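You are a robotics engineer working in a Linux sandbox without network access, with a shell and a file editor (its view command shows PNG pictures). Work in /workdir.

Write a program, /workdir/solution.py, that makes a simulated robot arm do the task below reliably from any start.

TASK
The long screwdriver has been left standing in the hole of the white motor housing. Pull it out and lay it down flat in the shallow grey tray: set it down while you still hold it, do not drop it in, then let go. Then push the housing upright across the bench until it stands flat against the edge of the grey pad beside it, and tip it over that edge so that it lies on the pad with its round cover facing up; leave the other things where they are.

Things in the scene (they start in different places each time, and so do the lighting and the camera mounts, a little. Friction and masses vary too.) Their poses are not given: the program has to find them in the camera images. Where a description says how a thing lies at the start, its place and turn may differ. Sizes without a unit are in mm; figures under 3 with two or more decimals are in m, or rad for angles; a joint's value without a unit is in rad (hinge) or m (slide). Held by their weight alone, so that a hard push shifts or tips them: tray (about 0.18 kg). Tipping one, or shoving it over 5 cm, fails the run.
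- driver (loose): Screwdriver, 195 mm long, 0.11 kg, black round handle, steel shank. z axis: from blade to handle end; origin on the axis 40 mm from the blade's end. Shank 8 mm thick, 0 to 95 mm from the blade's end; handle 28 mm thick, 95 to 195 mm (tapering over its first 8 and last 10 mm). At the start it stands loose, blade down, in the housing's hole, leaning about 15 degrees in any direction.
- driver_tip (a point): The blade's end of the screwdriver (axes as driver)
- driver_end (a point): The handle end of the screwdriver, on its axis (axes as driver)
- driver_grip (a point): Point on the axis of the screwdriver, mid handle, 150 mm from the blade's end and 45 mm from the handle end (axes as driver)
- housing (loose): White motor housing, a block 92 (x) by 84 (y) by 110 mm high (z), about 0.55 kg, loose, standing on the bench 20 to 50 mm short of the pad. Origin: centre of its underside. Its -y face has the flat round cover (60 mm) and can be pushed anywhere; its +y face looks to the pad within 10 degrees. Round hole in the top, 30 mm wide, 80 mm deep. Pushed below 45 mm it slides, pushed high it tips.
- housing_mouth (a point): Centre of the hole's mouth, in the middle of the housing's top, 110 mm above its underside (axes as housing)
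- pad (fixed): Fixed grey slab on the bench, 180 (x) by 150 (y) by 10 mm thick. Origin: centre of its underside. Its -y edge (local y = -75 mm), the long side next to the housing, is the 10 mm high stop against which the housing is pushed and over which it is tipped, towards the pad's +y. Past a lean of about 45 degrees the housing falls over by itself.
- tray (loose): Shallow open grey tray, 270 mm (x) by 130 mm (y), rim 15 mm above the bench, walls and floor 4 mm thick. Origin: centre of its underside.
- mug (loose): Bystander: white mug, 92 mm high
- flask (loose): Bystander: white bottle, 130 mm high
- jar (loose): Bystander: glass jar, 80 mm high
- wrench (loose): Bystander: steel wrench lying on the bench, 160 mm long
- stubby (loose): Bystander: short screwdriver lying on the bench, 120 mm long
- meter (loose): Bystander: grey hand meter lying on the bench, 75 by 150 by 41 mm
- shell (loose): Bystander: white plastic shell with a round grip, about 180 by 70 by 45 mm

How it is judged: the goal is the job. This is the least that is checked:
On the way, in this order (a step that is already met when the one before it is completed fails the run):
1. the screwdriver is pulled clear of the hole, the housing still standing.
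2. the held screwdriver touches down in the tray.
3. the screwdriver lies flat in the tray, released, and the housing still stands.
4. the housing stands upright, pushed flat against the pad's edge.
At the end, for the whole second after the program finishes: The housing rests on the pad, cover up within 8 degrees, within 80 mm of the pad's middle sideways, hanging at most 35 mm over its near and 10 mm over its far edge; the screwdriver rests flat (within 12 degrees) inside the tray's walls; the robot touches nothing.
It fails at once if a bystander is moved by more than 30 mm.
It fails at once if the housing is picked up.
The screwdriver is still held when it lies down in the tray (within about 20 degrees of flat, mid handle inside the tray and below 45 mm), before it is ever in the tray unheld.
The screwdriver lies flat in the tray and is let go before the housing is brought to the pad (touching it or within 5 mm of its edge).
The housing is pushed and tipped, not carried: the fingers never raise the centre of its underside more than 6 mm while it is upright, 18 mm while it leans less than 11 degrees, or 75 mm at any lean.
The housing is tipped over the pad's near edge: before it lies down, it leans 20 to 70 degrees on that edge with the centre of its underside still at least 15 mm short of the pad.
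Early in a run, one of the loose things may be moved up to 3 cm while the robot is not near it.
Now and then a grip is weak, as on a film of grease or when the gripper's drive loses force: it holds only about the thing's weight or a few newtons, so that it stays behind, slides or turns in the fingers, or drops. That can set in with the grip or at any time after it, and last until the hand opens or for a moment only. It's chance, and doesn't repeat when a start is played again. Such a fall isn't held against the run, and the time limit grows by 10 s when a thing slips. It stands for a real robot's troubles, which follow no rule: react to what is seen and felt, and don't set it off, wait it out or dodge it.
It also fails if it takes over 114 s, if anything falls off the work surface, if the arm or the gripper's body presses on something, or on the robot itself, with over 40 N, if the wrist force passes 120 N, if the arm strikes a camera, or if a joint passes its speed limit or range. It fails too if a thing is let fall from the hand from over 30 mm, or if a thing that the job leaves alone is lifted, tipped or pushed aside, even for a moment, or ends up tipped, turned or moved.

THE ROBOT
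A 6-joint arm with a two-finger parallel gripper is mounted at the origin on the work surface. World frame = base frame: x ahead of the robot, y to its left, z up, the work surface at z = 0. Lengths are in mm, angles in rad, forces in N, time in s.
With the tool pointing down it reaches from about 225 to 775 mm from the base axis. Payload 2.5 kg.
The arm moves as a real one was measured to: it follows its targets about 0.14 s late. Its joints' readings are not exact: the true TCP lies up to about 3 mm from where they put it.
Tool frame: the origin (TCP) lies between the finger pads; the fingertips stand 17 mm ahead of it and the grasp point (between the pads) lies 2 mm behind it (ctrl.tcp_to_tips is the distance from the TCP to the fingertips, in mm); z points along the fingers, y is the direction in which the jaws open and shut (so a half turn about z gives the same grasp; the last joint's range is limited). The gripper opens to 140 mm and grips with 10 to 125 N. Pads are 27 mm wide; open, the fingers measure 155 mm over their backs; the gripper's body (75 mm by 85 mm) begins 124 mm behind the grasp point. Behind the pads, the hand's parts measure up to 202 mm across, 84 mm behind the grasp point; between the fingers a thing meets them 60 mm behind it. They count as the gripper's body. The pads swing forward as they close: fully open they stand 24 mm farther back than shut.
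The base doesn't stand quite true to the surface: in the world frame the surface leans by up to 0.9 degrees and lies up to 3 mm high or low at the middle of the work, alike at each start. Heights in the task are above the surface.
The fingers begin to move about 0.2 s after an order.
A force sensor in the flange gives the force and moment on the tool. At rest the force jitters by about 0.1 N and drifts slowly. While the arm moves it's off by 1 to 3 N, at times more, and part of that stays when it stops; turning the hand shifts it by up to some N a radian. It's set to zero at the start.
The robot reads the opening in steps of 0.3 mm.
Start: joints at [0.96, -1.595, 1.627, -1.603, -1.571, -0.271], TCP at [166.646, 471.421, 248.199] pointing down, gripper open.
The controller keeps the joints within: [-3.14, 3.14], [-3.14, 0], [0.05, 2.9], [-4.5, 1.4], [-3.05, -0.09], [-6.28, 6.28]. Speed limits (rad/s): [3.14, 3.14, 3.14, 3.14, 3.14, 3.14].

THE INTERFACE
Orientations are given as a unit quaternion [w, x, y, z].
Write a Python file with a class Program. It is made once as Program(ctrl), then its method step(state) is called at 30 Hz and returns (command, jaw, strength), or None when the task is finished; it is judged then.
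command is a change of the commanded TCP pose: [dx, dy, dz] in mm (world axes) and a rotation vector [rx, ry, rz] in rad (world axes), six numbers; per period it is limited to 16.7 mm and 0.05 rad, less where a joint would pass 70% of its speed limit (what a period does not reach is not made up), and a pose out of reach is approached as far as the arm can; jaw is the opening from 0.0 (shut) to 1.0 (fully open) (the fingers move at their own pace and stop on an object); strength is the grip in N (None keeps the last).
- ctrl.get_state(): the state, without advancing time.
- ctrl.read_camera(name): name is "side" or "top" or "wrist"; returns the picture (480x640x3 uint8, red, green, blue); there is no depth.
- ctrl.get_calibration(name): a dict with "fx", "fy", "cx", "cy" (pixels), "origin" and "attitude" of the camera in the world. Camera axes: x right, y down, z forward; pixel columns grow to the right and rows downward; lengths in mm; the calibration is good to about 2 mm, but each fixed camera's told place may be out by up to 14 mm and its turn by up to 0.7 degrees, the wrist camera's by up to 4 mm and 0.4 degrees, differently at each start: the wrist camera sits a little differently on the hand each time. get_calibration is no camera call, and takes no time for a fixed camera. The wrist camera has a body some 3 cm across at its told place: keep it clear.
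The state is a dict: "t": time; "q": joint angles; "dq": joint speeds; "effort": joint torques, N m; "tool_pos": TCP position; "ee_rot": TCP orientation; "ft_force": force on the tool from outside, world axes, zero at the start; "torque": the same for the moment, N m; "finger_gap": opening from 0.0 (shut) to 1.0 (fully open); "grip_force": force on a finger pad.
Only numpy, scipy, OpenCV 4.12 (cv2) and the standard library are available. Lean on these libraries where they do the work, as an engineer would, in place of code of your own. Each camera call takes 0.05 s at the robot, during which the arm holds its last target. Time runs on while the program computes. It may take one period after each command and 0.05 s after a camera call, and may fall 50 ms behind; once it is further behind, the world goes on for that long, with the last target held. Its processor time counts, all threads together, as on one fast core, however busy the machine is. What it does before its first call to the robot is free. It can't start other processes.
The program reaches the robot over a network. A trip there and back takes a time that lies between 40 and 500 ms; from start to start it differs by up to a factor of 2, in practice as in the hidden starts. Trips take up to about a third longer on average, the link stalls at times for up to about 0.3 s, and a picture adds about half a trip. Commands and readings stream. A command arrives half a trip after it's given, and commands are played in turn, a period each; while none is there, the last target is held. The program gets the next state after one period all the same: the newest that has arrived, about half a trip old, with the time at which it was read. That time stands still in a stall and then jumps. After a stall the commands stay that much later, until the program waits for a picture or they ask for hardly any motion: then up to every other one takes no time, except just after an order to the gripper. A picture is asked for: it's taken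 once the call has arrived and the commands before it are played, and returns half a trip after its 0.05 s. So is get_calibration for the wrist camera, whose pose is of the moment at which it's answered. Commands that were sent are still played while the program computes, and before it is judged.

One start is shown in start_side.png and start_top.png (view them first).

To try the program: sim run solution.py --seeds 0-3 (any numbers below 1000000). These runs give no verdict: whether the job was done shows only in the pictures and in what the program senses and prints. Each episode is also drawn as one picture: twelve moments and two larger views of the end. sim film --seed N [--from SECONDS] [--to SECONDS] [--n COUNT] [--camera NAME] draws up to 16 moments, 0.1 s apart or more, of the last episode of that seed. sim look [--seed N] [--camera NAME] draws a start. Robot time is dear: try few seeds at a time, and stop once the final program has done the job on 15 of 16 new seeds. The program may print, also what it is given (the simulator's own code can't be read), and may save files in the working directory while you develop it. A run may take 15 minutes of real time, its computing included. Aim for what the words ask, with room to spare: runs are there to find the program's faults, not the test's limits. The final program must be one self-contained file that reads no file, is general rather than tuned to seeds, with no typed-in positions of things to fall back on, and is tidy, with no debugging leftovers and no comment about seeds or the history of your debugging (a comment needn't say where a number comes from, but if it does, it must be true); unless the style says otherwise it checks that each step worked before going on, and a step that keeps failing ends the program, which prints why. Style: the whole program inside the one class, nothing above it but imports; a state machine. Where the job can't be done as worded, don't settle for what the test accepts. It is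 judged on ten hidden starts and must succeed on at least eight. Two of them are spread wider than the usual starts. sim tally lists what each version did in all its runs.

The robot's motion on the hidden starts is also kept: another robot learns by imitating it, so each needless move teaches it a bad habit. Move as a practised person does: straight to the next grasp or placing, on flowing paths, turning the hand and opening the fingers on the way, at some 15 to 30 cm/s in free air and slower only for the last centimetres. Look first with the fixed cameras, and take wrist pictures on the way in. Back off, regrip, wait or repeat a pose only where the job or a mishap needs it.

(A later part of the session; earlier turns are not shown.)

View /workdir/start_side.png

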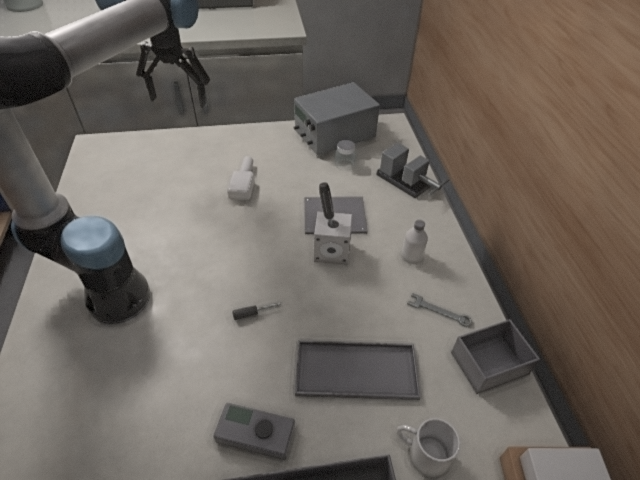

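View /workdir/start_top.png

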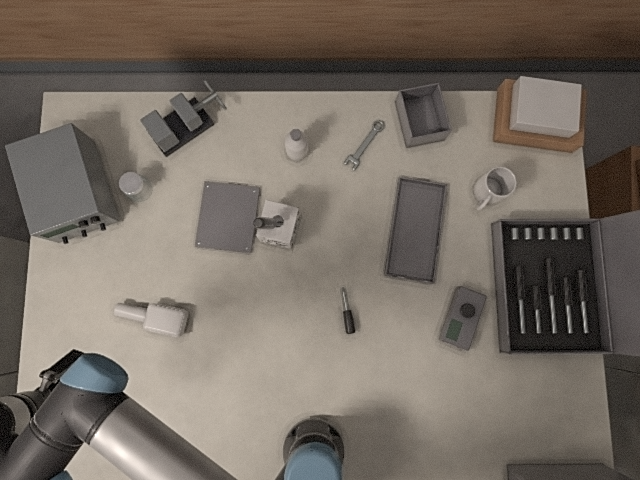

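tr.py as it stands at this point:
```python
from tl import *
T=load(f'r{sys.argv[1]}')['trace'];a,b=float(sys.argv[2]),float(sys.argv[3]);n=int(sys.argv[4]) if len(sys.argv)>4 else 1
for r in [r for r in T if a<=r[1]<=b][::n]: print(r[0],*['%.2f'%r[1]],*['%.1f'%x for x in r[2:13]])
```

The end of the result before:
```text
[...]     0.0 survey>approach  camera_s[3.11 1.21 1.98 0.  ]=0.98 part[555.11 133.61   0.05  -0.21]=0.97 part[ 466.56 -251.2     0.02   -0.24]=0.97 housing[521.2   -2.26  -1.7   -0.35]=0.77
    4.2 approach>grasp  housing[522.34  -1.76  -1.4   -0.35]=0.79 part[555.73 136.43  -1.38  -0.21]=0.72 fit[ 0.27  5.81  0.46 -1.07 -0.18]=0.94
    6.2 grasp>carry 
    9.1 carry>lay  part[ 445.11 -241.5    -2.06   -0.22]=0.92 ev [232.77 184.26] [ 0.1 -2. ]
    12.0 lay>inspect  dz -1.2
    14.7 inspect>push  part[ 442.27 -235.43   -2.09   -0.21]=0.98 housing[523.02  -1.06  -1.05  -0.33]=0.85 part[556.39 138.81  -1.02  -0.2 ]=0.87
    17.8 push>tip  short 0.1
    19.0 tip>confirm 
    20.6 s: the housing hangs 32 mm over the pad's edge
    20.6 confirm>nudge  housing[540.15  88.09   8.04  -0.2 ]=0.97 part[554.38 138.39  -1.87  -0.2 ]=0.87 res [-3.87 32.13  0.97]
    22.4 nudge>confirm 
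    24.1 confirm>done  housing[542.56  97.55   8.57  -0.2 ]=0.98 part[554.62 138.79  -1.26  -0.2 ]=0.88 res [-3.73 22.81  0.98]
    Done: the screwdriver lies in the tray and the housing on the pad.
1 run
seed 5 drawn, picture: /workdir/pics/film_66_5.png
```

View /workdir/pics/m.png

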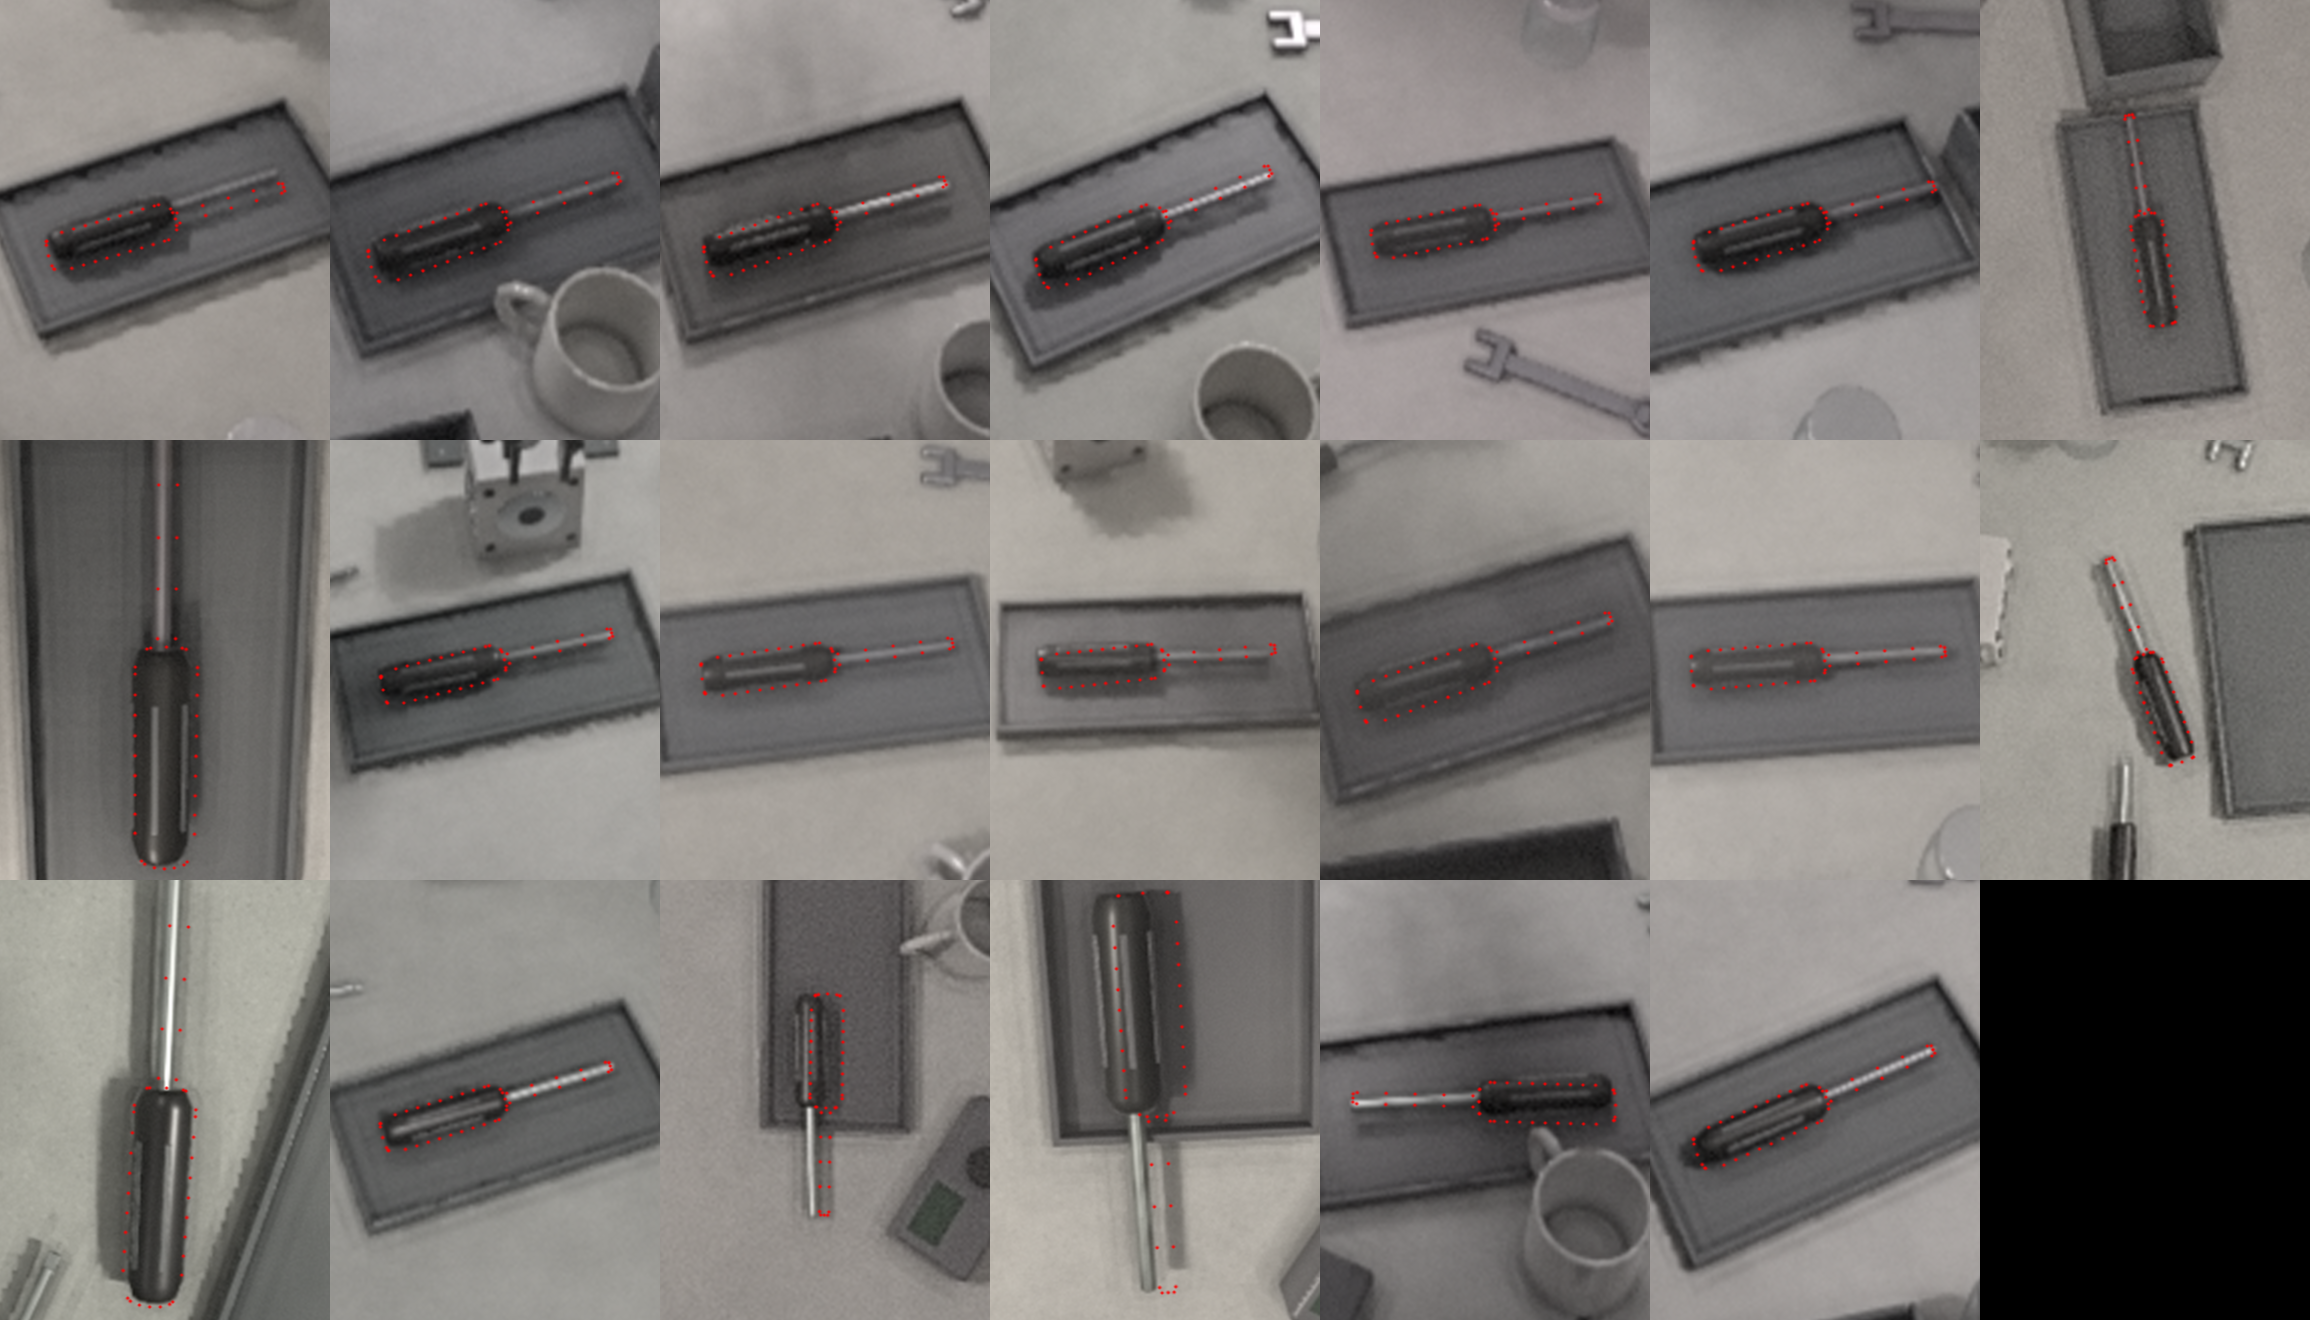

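```bash
cd /workdir; sim film --seed 14 --from 7.5 --to 18.5 --n 12; sim film --seed 5 --from 6 --to 21 --n 16; python3 tr.py 5 9.8 12.4 3
```

```text
picture: /workdir/pics/part_2_14.png
picture: /workdir/pics/part_3_5.png
lay 9.82 500.8 -259.4 217.7 487.8 -253.0 105.4 0.6 -3.2 1.0 25.3 35.6
lay 9.90 499.9 -259.0 208.9 485.2 -251.7 82.6 1.0 -2.8 1.2 25.3 35.6
lay 10.04 496.9 -257.5 182.1 482.7 -250.5 60.5 0.6 -3.5 1.1 25.3 35.6
lay 10.08 495.9 -257.0 173.0 480.8 -249.6 44.0 0.6 -4.3 0.4 25.3 35.6
lay 10.24 491.8 -255.0 137.3 480.1 -249.2 37.1 0.3 -4.3 -1.0 25.3 35.6
lay 10.32 489.6 -253.9 118.3 480.0 -249.1 36.2 0.8 -2.9 0.4 25.3 35.6
lay 10.43 486.8 -252.6 93.6 480.0 -249.1 35.0 -0.0 -2.1 -0.4 25.3 35.6
lay 10.53 484.4 -251.4 73.1 480.0 -249.1 33.8 -0.0 -3.7 -0.5 25.3 35.6
lay 10.62 482.0 -250.1 54.0 480.0 -249.1 32.7 1.0 -2.8 -2.0 25.3 35.6
lay 10.72 480.5 -249.3 42.3 480.0 -249.1 32.1 1.6 -3.8 -1.3 25.3 35.6
lay 10.82 480.0 -249.1 37.5 480.0 -249.1 31.8 1.0 -2.8 -0.1 25.3 35.6
lay 10.94 479.9 -249.1 35.2 480.0 -249.1 31.4 1.0 -3.7 -0.2 25.3 35.6
lay 11.03 479.9 -249.1 34.0 480.0 -249.1 30.5 0.7 -3.4 0.3 25.3 35.6
lay 11.13 479.9 -249.1 32.9 480.0 -249.1 29.5 1.1 -3.4 -0.4 25.3 35.6
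lay 11.23 479.9 -249.1 32.2 480.0 -249.1 28.5 1.4 -3.6 -0.5 25.3 35.6
lay 11.33 480.0 -249.1 31.6 480.0 -249.1 27.8 1.6 -3.7 -0.5 25.3 35.6
lay 11.42 480.0 -249.1 31.0 480.0 -249.1 27.1 1.7 -3.0 0.7 25.3 35.7
lay 11.50 480.1 -249.2 30.4 480.0 -249.1 26.4 2.2 -3.0 4.7 25.3 36.0
lay 11.62 480.3 -249.3 29.6 480.2 -249.2 29.6 4.0 -2.0 12.0 25.3 36.6
lay 11.71 480.5 -249.3 29.2 480.2 -249.2 30.0 4.3 -1.7 16.0 25.3 37.0
lay 11.82 480.7 -249.4 28.6 480.2 -249.2 30.0 4.7 -1.4 19.7 25.3 37.4
lay 11.92 480.8 -249.4 28.3 480.2 -249.2 30.0 5.1 -1.7 22.0 25.3 37.7
inspect 12.03 480.6 -249.3 29.1 480.2 -249.2 31.5 2.1 -2.6 7.5 25.3 36.4
inspect 12.13 480.3 -249.3 29.8 480.2 -249.2 41.4 1.7 -3.5 1.1 25.3 35.9
inspect 12.20 480.3 -249.2 29.9 480.2 -249.2 63.2 1.0 -3.5 -0.1 27.6 5.8
inspect 12.30 480.2 -249.2 30.0 480.2 -249.2 90.7 0.8 -3.3 0.1 47.5 0.0
```

View /workdir/pics/part_2_14.png

View /workdir/pics/part_3_5.png

```bash
cd /workdir; cat part_head.py part_states.py
```

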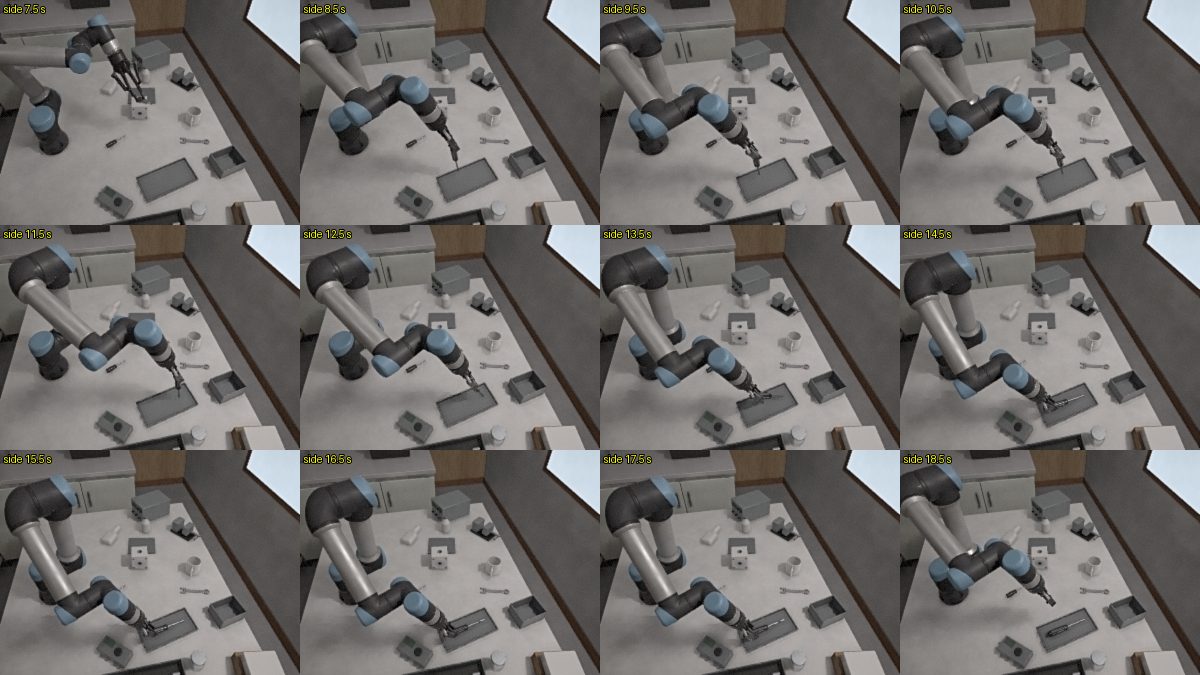

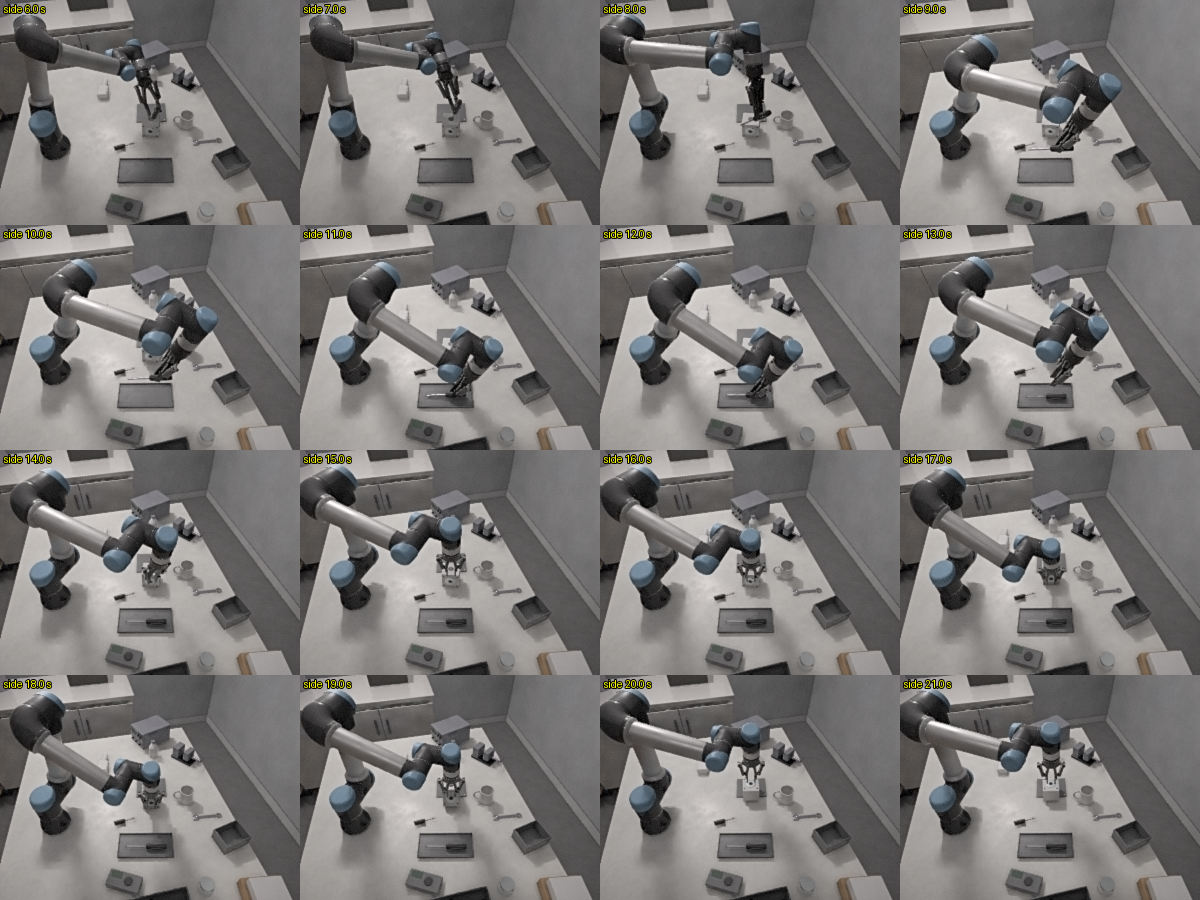

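```text
from itertools import product
from types import SimpleNamespace

import cv2
import numpy as np
from scipy.ndimage import maximum_filter1d
from scipy.optimize import least_squares
from scipy.spatial.transform import Rotation


class Program:
    """Lay the screwdriver in the tray, then push the housing to the pad and tip it over.

    A state machine. Each state is a generator that yields one command per period
    and returns the name of the next state:

        survey -> approach -> grasp -> carry -> lay -> inspect -> push -> tip -> confirm

    A lost screwdriver leads back to approach (still in the hole) or to search -> pick.
    Lengths are in mm. A thing's pose is x, y, z, yaw; the screwdriver's is its blade
    end and its axis, which points to the handle end.
    """

    # The things
    HOUSING = (92.0, 84.0, 110.0)
    HOLE_DEPTH = 80.0
    HUB_RADIUS = 12.0               # dark disc in the middle of the cover
    BOLTS = (36.0, 37.0)            # dark bolt heads, from the middle of the cover
    PAD = (180.0, 150.0, 10.0)
    PAD_SCREWS = (78.0, 63.0)       # from the middle of the pad
    TRAY = (270.0, 130.0, 15.0)
    TRAY_WALL = 4.0
    DRIVER_LENGTH = 195.0
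    HANDLE_RADIUS = 14.0
    REST_LEAN = np.radians(15.2)    # the shank lies across the hole

    # The robot
    RATE = 30
    REACH = 775.0
    WRIST_TO_TCP = 327.0
    OPENING = 140.0
    FINGER_WIDTH = 27.0
    FINGER_THICKNESS = 7.0
    BENCH = np.array([0.016, -0.001, -10.0])    # the base's lean: bench z from x, y, 1, as the wrist camera measures it
    OPEN_TIPS = -8.7                # tool z at which the wrist camera sees the open fingertips

    # The plan
    FAST = 280.0                    # mm/s in free air
    TURN_RATE = 1.25                # rad/s
    CREEP = 12.0                    # mm/s while feeling for contact
    MAX_LEAD = 4.8
    GRIP = 35.0                     # N
    GRIP_AT = 132.0                 # from the blade's end, near the centre of mass
    BITE = 10.0                     # how far the fingers reach past the handle's axis
    LAY_PITCH = np.radians(6)       # blade down, so that the screwdriver lands before the fingers
    PUSH_TILT = np.radians(16)      # the fingertips lead the rest of the hand
    PUSH_GAP = 32.0                 # two fingers apart square the housing up
    PUSH_HEIGHT = 35.0
    TIP_HEIGHT = 86.0
    MAX_OVERHANG = 33.0             # 35 is allowed
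    MAX_VISITS = 4                  # a state entered more often than this keeps failing

    UP = np.array([0.0, 0.0, 1.0])

    def __init__(self, ctrl):
        cv2.setNumThreads(1)
        self.ctrl = ctrl
        self.tcp_to_tips = ctrl.tcp_to_tips
        self.states = {state.__name__: state for state in (
            self.survey, self.approach, self.grasp, self.carry, self.lay, self.search,
            self.pick, self.inspect, self.push, self.tip, self.confirm, self.nudge)}
        self.visits = dict.fromkeys(self.states, 0)
        self.trouble = ""
        self.sensed = None                      # newest robot state
        self.pos = self.rot = None              # commanded TCP pose
        self.velocity = np.zeros(6)             # last command
        self.gap = self.OPENING                 # commanded opening
        self.mount = None                       # wrist camera on the hand
        self.first_top = None                   # the bench as it was at the start
        self.pad = self.tray = self.housing = self.lying = self.driver = None
        self.hold = None                        # the screwdriver in tool axes
        self.home = self.pad_from_top = None
        self.blade_way = 1                      # along the tray's x axis, or against it
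        self.set_down = self.driver_checked = False
        self.running = self.survey()

    def step(self, state):
        self.sensed = state
        while self.running:
            try:
                return next(self.running), self.gap / self.OPENING, self.GRIP
            except StopIteration as finished:
                self.enter(finished.value)
        return None

    def enter(self, name):
        self.running = None
        if name == "done":
            print("Done: the screwdriver lies in the tray and the housing on the pad.")
        elif name == "failed" or self.visits[name] >= self.MAX_VISITS:
            print("Giving up:", self.trouble)
        else:
            self.visits[name] += 1
            self.running = self.states[name]()

    def setback(self, trouble, then):
        """Note what went wrong and name the state that deals with it."""
        self.trouble = trouble
        print(f"{self.sensed['t']:.1f} s: {trouble}")
        return then

    # -------------------------------------------------------------------- states

    def survey(self):
        """Find the pad, the tray and the housing from above, and the wrist camera's true place."""
        yield from self.wait(0)
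        self.pos, self.rot = self.home = self.sensed_pose()
        told = self.ctrl.get_calibration("wrist")
        self.mount = SimpleNamespace(
            calibration=told, pos=self.rot.inv().apply(told["origin"] - self.pos),
            rot=self.rot.inv() * Rotation.from_quat(told["attitude"], scalar_first=True))
        shift, score = self.find_camera_shift(
            self.make_view(self.ctrl.read_camera("wrist"), told, self.mount.pos, self.mount.rot))
        if score > 0.6:
            self.mount.pos += shift

        top = self.first_top = self.fixed_view("top")
        self.pad, pad_score = self.find_slab(top, self.PAD, self.scan_for_slab(top, self.PAD), 0, 2)
        self.tray, tray_score = self.find_slab(top, self.TRAY, self.scan_for_slab(top, self.TRAY), 0, 2)
        if min(pad_score, tray_score) < 0.45:
            return self.setback("the top camera does not show both the pad and the tray", "survey")
        self.pad_from_top = self.pad
        beside_pad = self.pad - np.r_[(self.PAD[1] / 2 + self.HOUSING[1] / 2 + 36) * self.forward(self.pad), 0]
        self.housing, _ = self.find_housing(top, beside_pad, (48, 30), 12)
        return "approach"

    def approach(self):
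        """Come in over the pad and measure the housing and the screwdriver with the wrist camera."""
        rot = self.hand_rotation(self.grasp_heading() + np.pi, np.radians(-38))
        yield from self.glide([self.leg(self.housing[:3] + 190 * self.UP - rot.apply([0, 0, 120]), rot,
                                        gap=self.OPENING)])
        view = yield from self.wrist_view()
        housing, score = self.find_housing(view, self.housing, (52, 52), 16)
        if score < 0.5:
            return self.setback("the housing is not seen standing", "approach")
        self.housing = housing
        self.update_pad(view, housing, 28)
        self.driver, score = self.find_standing_driver(view, housing)
        if score < 0.65:
            return self.setback("the screwdriver is not seen in the hole", "search")
        return "grasp"

    def grasp(self):
        """Take the handle aslant, so that the hand can later lay it flat."""
        tip, axis = self.driver
        heading = np.array([np.cos(self.grasp_heading()), np.sin(self.grasp_heading()), 0.0])
        slant = np.clip(np.radians(57) + np.arcsin(axis @ heading), np.radians(47), np.radians(60))
        self.hold = self.plan_hold(slant)
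        pos, rot = self.hand_for(tip - 5 * axis * [1, 1, 0], axis, heading)
        yield from self.glide([self.leg(pos - rot.apply([0, 0, 55]), rot, gap=95),
                               self.leg(pos, rot, 130, gap=60)])
        if not (yield from self.close_on_handle()):
            yield from self.let_go(60, -self.rot.apply([0, 0, 60]))
            return self.setback("no firm grip on the handle", "approach")
        return "carry"

    def carry(self):
        """Draw the screwdriver out, turn it level over the tray, and look at both."""
        axis = self.rot.apply(self.hold.axis)
        in_hole = axis[2] > 0.7 and self.over_housing()
        clear = self.pos + (135 * self.unit(axis + self.UP) if in_hole else 170 * self.UP)
        self.choose_blade_way()
        pos, rot = self.lay_pose()
        lost = yield from self.glide([self.leg(clear, self.rot, 200), self.leg(pos + 190 * self.UP, rot)],
                                     until=self.hand_empty)
        if not lost:
            view = yield from self.wrist_view()
        if self.hand_empty():
            then = "approach" if in_hole and self.over_housing() else "search"
            yield from self.brake()
            return self.setback("the screwdriver slipped out", then)
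        self.update_tray(view)
        if not self.update_hold(view):
            return self.setback("the screwdriver is neither seen nor felt in the fingers", "search")
        return "lay"

    def lay(self):
        """Lower the screwdriver until it is felt to touch the tray's floor, then let go."""
        pitch = np.arcsin(self.rot.apply(self.hold.axis)[2])
        swung = pitch > self.LAY_PITCH + np.radians(10)
        if swung:
            self.hold.axis = self.rot.inv().apply(self.laid_driver()[1])
        pos, rot = self.lay_pose()
        legs = []
        if swung:       # it hangs blade down in the fingers: stand the blade in the tray and lower the handle about it
            for angle in np.arange(pitch, np.radians(14), -np.radians(10)):
                swing = (1 - np.cos(angle)) * self.blade_way * self.lengthwise(self.tray) + np.sin(angle) * self.UP
                legs.append(self.leg(pos + self.hold.length * swing - 12 * self.UP, rot, 90))
        legs.append(self.leg(pos + 5 * self.UP, rot, 90 if swung else 230))
        blocked = self.force_over(self.UP, 25.0 if swung else 12.0)
        landed = yield from self.glide(legs, until=lambda: blocked() or self.hand_empty())
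        if not landed:
            landed = yield from self.feel(-self.UP, 22, 6.0)
        if self.hand_empty():
            return self.setback("the screwdriver slipped out over the tray", "search")
        if not landed or self.sensed["tool_pos"][2] > pos[2] + 12:
            return self.setback("the tray's floor was not felt where it should be", "carry")
        yield from self.ease_off()
        yield from self.open_fingers(48)
        self.set_down = True
        return "inspect"

    def search(self):
        """Clear the top camera's view and find where the screwdriver has gone."""
        rise = np.r_[self.pos[:2], max(self.pos[2], 290)]
        yield from self.glide([self.leg(rise, self.rot), self.leg(*self.home, gap=self.OPENING)])
        yield from self.wait(0.2)
        top = self.fixed_view("top")
        top.origin += np.r_[(self.pad - self.pad_from_top)[:2], 0]
        self.driver, score = self.scan_for_driver(top)
        if score < 0.55:
            return self.setback("the screwdriver is not seen lying anywhere", "approach")
        return "pick"

    def pick(self):
        """Take the fallen screwdriver from above."""
        tip, axis = self.driver
        pos, rot = self.pick_pose()
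        if np.linalg.norm(pos[:2]) > self.REACH:
            return self.setback("the screwdriver lies out of reach", "failed")
        yield from self.glide([self.leg(np.r_[pos[:2], 245], rot, gap=self.OPENING)])
        view = yield from self.wrist_view()
        self.driver, score = self.find_either_way(view, tip + 145 * axis, axis)
        if score < 0.55:
            return self.setback("the screwdriver is not where the top camera saw it", "approach")
        if self.set_down and self.in_tray(self.driver, self.tray):
            self.driver_checked = True
            return "inspect"
        self.set_down = False
        pos, rot = self.pick_pose()
        yield from self.glide([self.leg(pos + 60 * self.UP, rot, gap=52), self.leg(pos + 20 * self.UP, rot, 120)])
        if (yield from self.feel(-self.UP, 20, 6.0)):
            yield from self.glide([self.leg(self.sensed["tool_pos"] + 1.5 * self.UP, rot, 60)], ramp=0.1)
        if not (yield from self.close_on_handle()):
            yield from self.let_go(52, 100 * self.UP)
            return self.setback("no firm grip on the fallen screwdriver", "pick")
        return "carry"

    def inspect(self):
        """Move over the housing; check the screwdriver, and measure the housing against the pad."""
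        rot = self.hand_rotation(self.pad[3] + np.pi / 2, self.PUSH_TILT)
        over = self.housing[:3] - 80 * self.forward(self.pad) + 175 * self.UP
        rise = np.r_[self.pos[:2], max(self.pos[2], over[2] - 10)]
        yield from self.glide([self.leg(rise, self.rot), self.leg(over, rot, gap=self.PUSH_GAP)])
        view = yield from self.wrist_view()
        if not self.driver_checked and not self.driver_seen_in_tray():
            return self.setback("the screwdriver is not seen lying in the tray", "search")
        self.driver_checked = True
        housing, score = self.find_housing(view, self.housing, (10, 10), 4, height_spread=2)
        if score < 0.6:
            housing, score = self.find_housing(view, self.housing, (40, 50), 16, height_spread=2)
        if score < 0.5:
            return self.setback("the housing is not seen standing", "confirm")
        self.housing = housing
        self.update_pad(view, housing, 10)
        return "push"

    def push(self):
        """Push low with two fingers, squaring the housing up, until the pad's edge is felt."""
        ahead, depth = self.forward(self.pad), self.HOUSING[1]
        rot = self.hand_rotation(self.pad[3] + np.pi / 2, self.PUSH_TILT)
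        centre = self.housing[:3] + self.PUSH_HEIGHT * self.UP
        face = centre - depth / 2 * self.forward(self.housing)
        skew = abs(np.sin(self.housing[3] - self.pad[3])) * (self.PUSH_GAP / 2 + self.FINGER_THICKNESS)
        distance = (self.pad[:3] - centre) @ ahead - self.PAD[1] / 2 - depth / 2
        square = centre - depth / 2 * ahead
        flush = square + distance * ahead
        # The sideways step from the skewed face to the square one helps the housing turn.
        path = np.array([face - (skew + 13) * ahead, face - skew * ahead, square + 12 * ahead, flush])
        path -= np.outer(np.maximum((path - flush) @ ahead + 3, 0), ahead)
        stopped = yield from self.glide([self.fingertip_leg(point, rot, speed)
                                         for point, speed in zip(path, (230, 50, 60, 60))],
                                        until=self.force_over(-ahead, 15.0))
        if not stopped:
            stopped = yield from self.feel(ahead, 18, 6.0)
        yield from self.ease_off()
        self.housing = np.r_[self.fingertip() + depth / 2 * ahead - self.PUSH_HEIGHT * self.UP, self.pad[3]]
        self.short = short = (flush - self.fingertip()) @ ahead
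        if not stopped or short > 6:
            yield from self.glide([self.leg(self.pos - 15 * ahead, rot)])
            return self.setback("the housing was not felt to reach the pad's edge", "inspect")
        return "tip"

    def tip(self):
        """Push high on the cover face, following its arc about the pad's edge past the balance point."""
< truncated lines 296-304 >
...50 * k, 300))
                 for k, point in enumerate([*arc, arc[-1] + 55 * ahead])]
        jammed = yield from self.glide(legs, ramp=0.25, until=lambda: (
            self.sensed["tool_pos"][2] > arc[0, 2] and self.sensed["ft_force"] @ -ahead > 30))
        if jammed:
            yield from self.glide([self.fingertip_leg(arc[0] - 15 * ahead, rot, 60)])
            return self.setback("the housing jammed instead of tipping", "inspect")
        return "confirm"

    def confirm(self):
        """Lift the hand away and check that the housing lies on the pad with its cover up."""
        ahead, side = self.forward(self.pad), self.lengthwise(self.pad)
        offset = (self.housing - self.pad)[:3] @ side
        expected = self.pad + np.r_[offset * side - 44 * ahead + self.PAD[2] * self.UP, 0]
        yield from self.glide([self.leg(expected[:3] - 85 * ahead + 185 * self.UP, self.rot, 200)])
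        view = yield from self.wrist_view()
        lying, score = self.find_housing(view, expected, (14, 22), 8, lying=True, height_spread=2)
        if score < 0.6:
            return self.setback("the housing is not seen lying cover up", "inspect")
        self.update_pad(view, lying, 8, lying=True)
        across, along = (lying - self.pad)[:3] @ side, (lying - self.pad)[:3] @ ahead
        overhang = self.HOUSING[2] / 2 - self.PAD[1] / 2 - along
        self.res = across, overhang, score
        if abs(across) > 80:
            return self.setback(f"the housing lies {across:.0f} mm from the pad's middle", "failed")
        if overhang > self.MAX_OVERHANG:
            self.lying = lying
            return self.setback(f"the housing hangs {overhang:.0f} mm over the pad's edge", "nudge")
        return "done"

    def nudge(self):
        """Slide the lying housing further onto the pad."""
        ahead = self.forward(self.pad)
        end_face = self.lying[:3] - self.HOUSING[2] / 2 * ahead + 28 * self.UP
        yield from self.glide([self.fingertip_leg(end_face + along * ahead + height * self.UP, self.rot, speed)
                               for along, height, speed in ((-15, 0, 230), (15, 0, 50), (0, 0, 80))])
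        return "confirm"

    # ------------------------------------------------------------- hand geometry

    @staticmethod
    def hand_rotation(yaw, tilt):
        """Fingers down with the camera's side towards `yaw`, then swung that way by `tilt`."""
        return Rotation.from_euler("ZYX", [yaw, -tilt, np.pi])

    def grasp_heading(self):
        """The fingers come in across the arm's line, where the wrist has room."""
        return np.arctan2(self.housing[1], self.housing[0]) - np.radians(70)

    def plan_hold(self, slant):
        """The screwdriver in tool axes when its blade points `slant` away from the fingers."""
        half = self.FINGER_WIDTH / 2
        inset = min(self.BITE / 2 / max(np.cos(slant), 1e-3), half)
        grip = np.array([inset - half, 0, self.tcp_to_tips - (self.BITE - inset * np.cos(slant)) / np.sin(slant)])
        axis = -np.array([np.sin(slant), 0, np.cos(slant)])
        return SimpleNamespace(grip=grip, axis=axis, length=self.GRIP_AT)

    def hand_for(self, tip, axis, towards):
        """The hand pose that has the held screwdriver at `tip` and `axis`, reaching in the direction `towards`."""
        rot = Rotation.align_vectors([axis, towards], [self.hold.axis, [0, 0, 1]], [np.inf, 1])[0]
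        return tip + self.hold.length * axis - rot.apply(self.hold.grip), rot

    def pick_pose(self):
        """Plan an upright hold on the lying screwdriver, the camera on the side away from the robot."""
        self.hold = self.plan_hold(np.pi / 2)
        if self.driver[1][0] > 0:
            self.hold.axis = -self.hold.axis
        return self.hand_for(*self.driver, -self.UP)

    def laid_driver(self):
        """The screwdriver as it is to land on the middle of the tray's floor."""
        axis = np.sin(self.LAY_PITCH) * self.UP - np.cos(self.LAY_PITCH) * self.blade_way * self.lengthwise(self.tray)
        middle = self.tray[:3] + (self.TRAY_WALL + self.HANDLE_RADIUS) * self.UP
        return middle - self.DRIVER_LENGTH / 2 * axis, axis

    def lay_pose(self):
        return self.hand_for(*self.laid_driver(), -self.UP)

    def choose_blade_way(self):
        """Blade away from the robot, unless that crowds the wrist against the base or needs a half turn."""
        self.blade_way = 1
        pos, rot = self.lay_pose()
        wrist = pos - rot.apply([0, 0, self.WRIST_TO_TCP])
        if np.linalg.norm(wrist[:2]) < 280 or self.hold.axis[0] > 0:
            self.blade_way = -1

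    def over_housing(self):
        return np.linalg.norm((self.sensed["tool_pos"] - self.housing[:3])[:2]) < 110

    def in_tray(self, driver, tray):
        tip, axis = driver
        ends = np.array([tip, tip + self.DRIVER_LENGTH * axis]) - tray[:3]
        ends = np.abs(ends @ np.c_[self.lengthwise(tray), self.forward(tray)])
        return bool((ends < np.array(self.TRAY[:2]) / 2 - self.TRAY_WALL - 1).all())

    def support_height(self, point):
        """The height of what lies under a point: housing, pad, tray or bench."""
        for pose, size, height in ((self.housing, self.HOUSING, self.HOUSING[2]), (self.pad, self.PAD, self.PAD[2]),
                                   (self.tray, self.TRAY, self.TRAY_WALL)):
            offset = point - pose[:3]
            if abs(offset @ self.lengthwise(pose)) < size[0] / 2 and abs(offset @ self.forward(pose)) < size[1] / 2:
                return height
        return 0.0

    def fingertip_offset(self):
        """The middle of the fingertips' leading edge in tool axes."""
        return np.array([self.FINGER_WIDTH / 2, 0, self.tcp_to_tips])

    def fingertip(self):
        return self.pos + self.rot.apply(self.fingertip_offset())

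    def fingertip_leg(self, point, rot, speed):
        return self.leg(point - rot.apply(self.fingertip_offset()), rot, speed)

    # -------------------------------------------------------------------- motion

    def leg(self, pos, rot, speed=FAST, gap=None):
        """A straight stretch of a path; the fingers are ordered to `gap` as it begins."""
        return SimpleNamespace(pos=pos, rot=rot, speed=speed, gap=gap)

    def glide(self, legs, until=None, ramp=0.4):
        """Follow legs as one smoothed path. Returns True if `until` ended it early."""
        start, start_rot = pos, rot = self.pos, self.rot
        shifts, turns, periods = [], [], []
        for leg in legs:
            shifts.append(leg.pos - pos)
            turns.append((leg.rot * rot.inv()).as_rotvec())
            seconds = max(np.linalg.norm(shifts[-1]) / leg.speed, np.linalg.norm(turns[-1]) / self.TURN_RATE)
            periods.append(max(seconds * self.RATE, 1e-3))
            pos, rot = leg.pos, leg.rot
        ends = np.cumsum(periods)
        clock = np.arange(np.ceil(ends[-1]) + 1)
        window = np.hanning(int(ramp * self.RATE) + 2)[1:-1]
        progress = np.array([np.convolve(np.diff(np.interp(clock, [end - length, end], [0, 1])), window).cumsum()
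                             for end, length in zip(ends, periods)])
        for period, shares in enumerate((progress / progress[:, -1:]).T):
            leg = legs[min(np.searchsorted(ends, period, "right"), len(legs) - 1)]
            if leg.gap is not None:
                self.gap = leg.gap
            rot = start_rot
            for share, turn in zip(shares, turns):
                rot = Rotation.from_rotvec(share * turn) * rot
            yield self.command(start + shares @ shifts, rot)
            if until and until():
                return True
        return False

    def feel(self, direction, distance, force):
        """Creep on until `force` is met; True if it was.

        The readings come late, so the target is kept within a few mm of them: that bounds the force.
        """
        start, touching = self.pos, self.force_over(-direction, force)
        for _ in range(int((distance / self.CREEP * 2 + 1) * self.RATE)):
            gone, arrived = (self.pos - start) @ direction, (self.sensed["tool_pos"] - start) @ direction
            if arrived > distance - 1:
                break
            share = np.clip((self.MAX_LEAD - gone + max(arrived, 0)) / 2, 0, 1) if gone < distance else 0
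            yield self.command(self.pos + share * self.CREEP / self.RATE * direction, self.rot)
            if touching():
                return True
        return False

    def command(self, pos, rot):
        self.velocity = np.r_[pos - self.pos, (rot * self.rot.inv()).as_rotvec()]
        self.pos, self.rot = pos, rot
        return self.velocity

    def wait(self, seconds):
        for _ in range(round(seconds * self.RATE)):
            yield self.command(self.pos, self.rot)

    def brake(self):
        """Come to rest smoothly from a path that was cut short."""
        velocity = self.velocity
        for share in np.linspace(0.85, 0, 6):
            yield self.command(self.pos + share * velocity[:3], Rotation.from_rotvec(share * velocity[3:]) * self.rot)

    def ease_off(self):
        """Take the target, which runs ahead of the readings, back to where contact was felt."""
        yield from self.glide([self.leg(self.sensed["tool_pos"], self.rot, 60)], ramp=0.1)

    def close_on_handle(self):
        """Shut the fingers; True if they stop firmly at the handle's thickness."""
        self.gap = 0
        for _ in range(2 * self.RATE):
            yield self.command(self.pos, self.rot)
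            if self.hand_empty():
                return False
            if self.sensed["grip_force"] > 0.6 * self.GRIP and self.sensed_gap() < 2 * self.HANDLE_RADIUS + 5:
                return True
        return False

    def open_fingers(self, gap):
        self.gap = gap
        yield from self.wait(0.27)

    def let_go(self, gap, retreat):
        yield from self.open_fingers(gap)
        yield from self.glide([self.leg(self.pos + retreat, self.rot)])

    # ------------------------------------------------------------------- sensing

    def sensed_pose(self):
        return np.array(self.sensed["tool_pos"]), Rotation.from_quat(self.sensed["ee_rot"], scalar_first=True)

    def sensed_gap(self):
        return self.sensed["finger_gap"] * self.OPENING

    def hand_empty(self):
        return self.sensed_gap() < self.HANDLE_RADIUS

    def force_over(self, direction, limit):
        """A test for the force along `direction` having risen by `limit` from its present value."""
        rest = self.sensed["ft_force"] @ direction
        return lambda: self.sensed["ft_force"] @ direction - rest > limit

    def fixed_view(self, name):
        told = self.ctrl.get_calibration(name)
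        return self.make_view(self.ctrl.read_camera(name), told, told["origin"],
                              Rotation.from_quat(told["attitude"], scalar_first=True))

    def wrist_view(self):
        """Let the arm catch up, then take a wrist picture."""
        yield from self.wait(0.17)
        picture = self.ctrl.read_camera("wrist")
        self.sensed = self.ctrl.get_state()
        pos, rot = self.sensed_pose()
        if np.linalg.norm(pos - self.pos) > 2:
            self.pos, self.rot = pos, rot
        return self.make_view(picture, self.mount.calibration, pos + rot.apply(self.mount.pos), rot * self.mount.rot)

    def update_pad(self, view, housing, reach, lying=False):
        """Measure the pad again, by its edges and bright screws, where the housing does not hide it."""
        near = np.r_[self.pad[:2], housing[2] - (self.PAD[2] if lying else 0), self.pad[3]]
        size = np.take(self.HOUSING, [0, 2, 1]) if lying else self.HOUSING
        corners = Rotation.from_euler("z", housing[3]).apply(self.grid([-0.52, 0.52], [-0.52, 0.52], [0, 1]) * size)
        hidden = cv2.convexHull(self.project(view, housing[:3] + corners).astype(np.float32))
        X, Y, _ = np.eye(3)
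        rows = self.box_edges(view, self.PAD, near, False, 8)
        for screw in self.grid([-1, 1], [-1, 1], [1]) * (*self.PAD_SCREWS, self.PAD[2] + 0.5):
            rows += [(point, tangent, -outward, True) for point, tangent, outward, _ in self.spot_edges(screw, X, Y, 3.7, 16)]
        pad, score = self.find_part(view, rows, near, reach, 0,
                                    lambda pixel: pixel[1] > 0 and cv2.pointPolygonTest(hidden, tuple(pixel), False) < 0)
        if score > 0.45:
            self.pad = pad

    def update_tray(self, view):
        """Measure the tray again from the part that shows beyond the fingertips."""
        near = self.tray = self.on_bench(self.tray)
        last_row = self.project(view, self.fingertip())[1] + 30
        tray, score = self.find_part(view, self.box_edges(view, self.TRAY, near, True, 8), near, 56, 8,
                                     lambda pixel: pixel[1] < last_row)
        if score > 0.5:
            self.tray = tray

    def update_hold(self, view):
        """See whether the screwdriver has turned or slid in the fingers; False if it is gone."""
        hold = self.hold

        def place(changes):
            axis = (self.rot * Rotation.from_euler("y", changes[:, :1])).apply(hold.axis)
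            return self.pos + self.rot.apply(hold.grip) - (hold.length + changes[:, 1:]) * axis, axis

        changes = self.grid(np.radians(np.arange(-100, 71, 2)), np.arange(100, 192, 3) - hold.length)
        unmoved = (np.abs(changes) < [np.radians(11), 11]).all(1)
        evidence = 15 * unmoved + self.evidence(view, self.driver_model(view, place, 15), changes,
                                                self.project(view, self.fingertip())[1])
        self.ev = evidence[unmoved].max(), evidence[~unmoved].max()
        if evidence.max() < 40 and self.sensed["grip_force"] < 0.1:
            return False
        if not unmoved[evidence.argmax()]:
            side = self.side_view()         # it faces the plane in which the screwdriver can swing
            evidence += 2 * self.evidence(side, self.driver_model(side, place, 15), changes)
        self.hx = changes[evidence.argmax()]
        if not unmoved[evidence.argmax()]:
            turn, slide = changes[evidence.argmax()]
            print(f"The screwdriver has turned {np.degrees(turn):.0f} degrees and slid {slide:.0f} mm in the fingers.")
            hold.axis, hold.length = Rotation.from_euler("y", turn).apply(hold.axis), hold.length + slide
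        return True

    def side_view(self):
        """A side picture, with the camera's place corrected by where it sees the tray."""
        view = self.fixed_view("side")
        tray, _ = self.find_slab(view, self.TRAY, self.tray, 40, 0)
        view.origin += np.r_[(self.tray - tray)[:2], 0]
        return view

    def driver_seen_in_tray(self):
        driver, score = self.find_lying_driver(self.side_view(), self.laid_driver(), (32, 48), 16)
        return score > 0.47 and self.in_tray(driver, self.tray)
```

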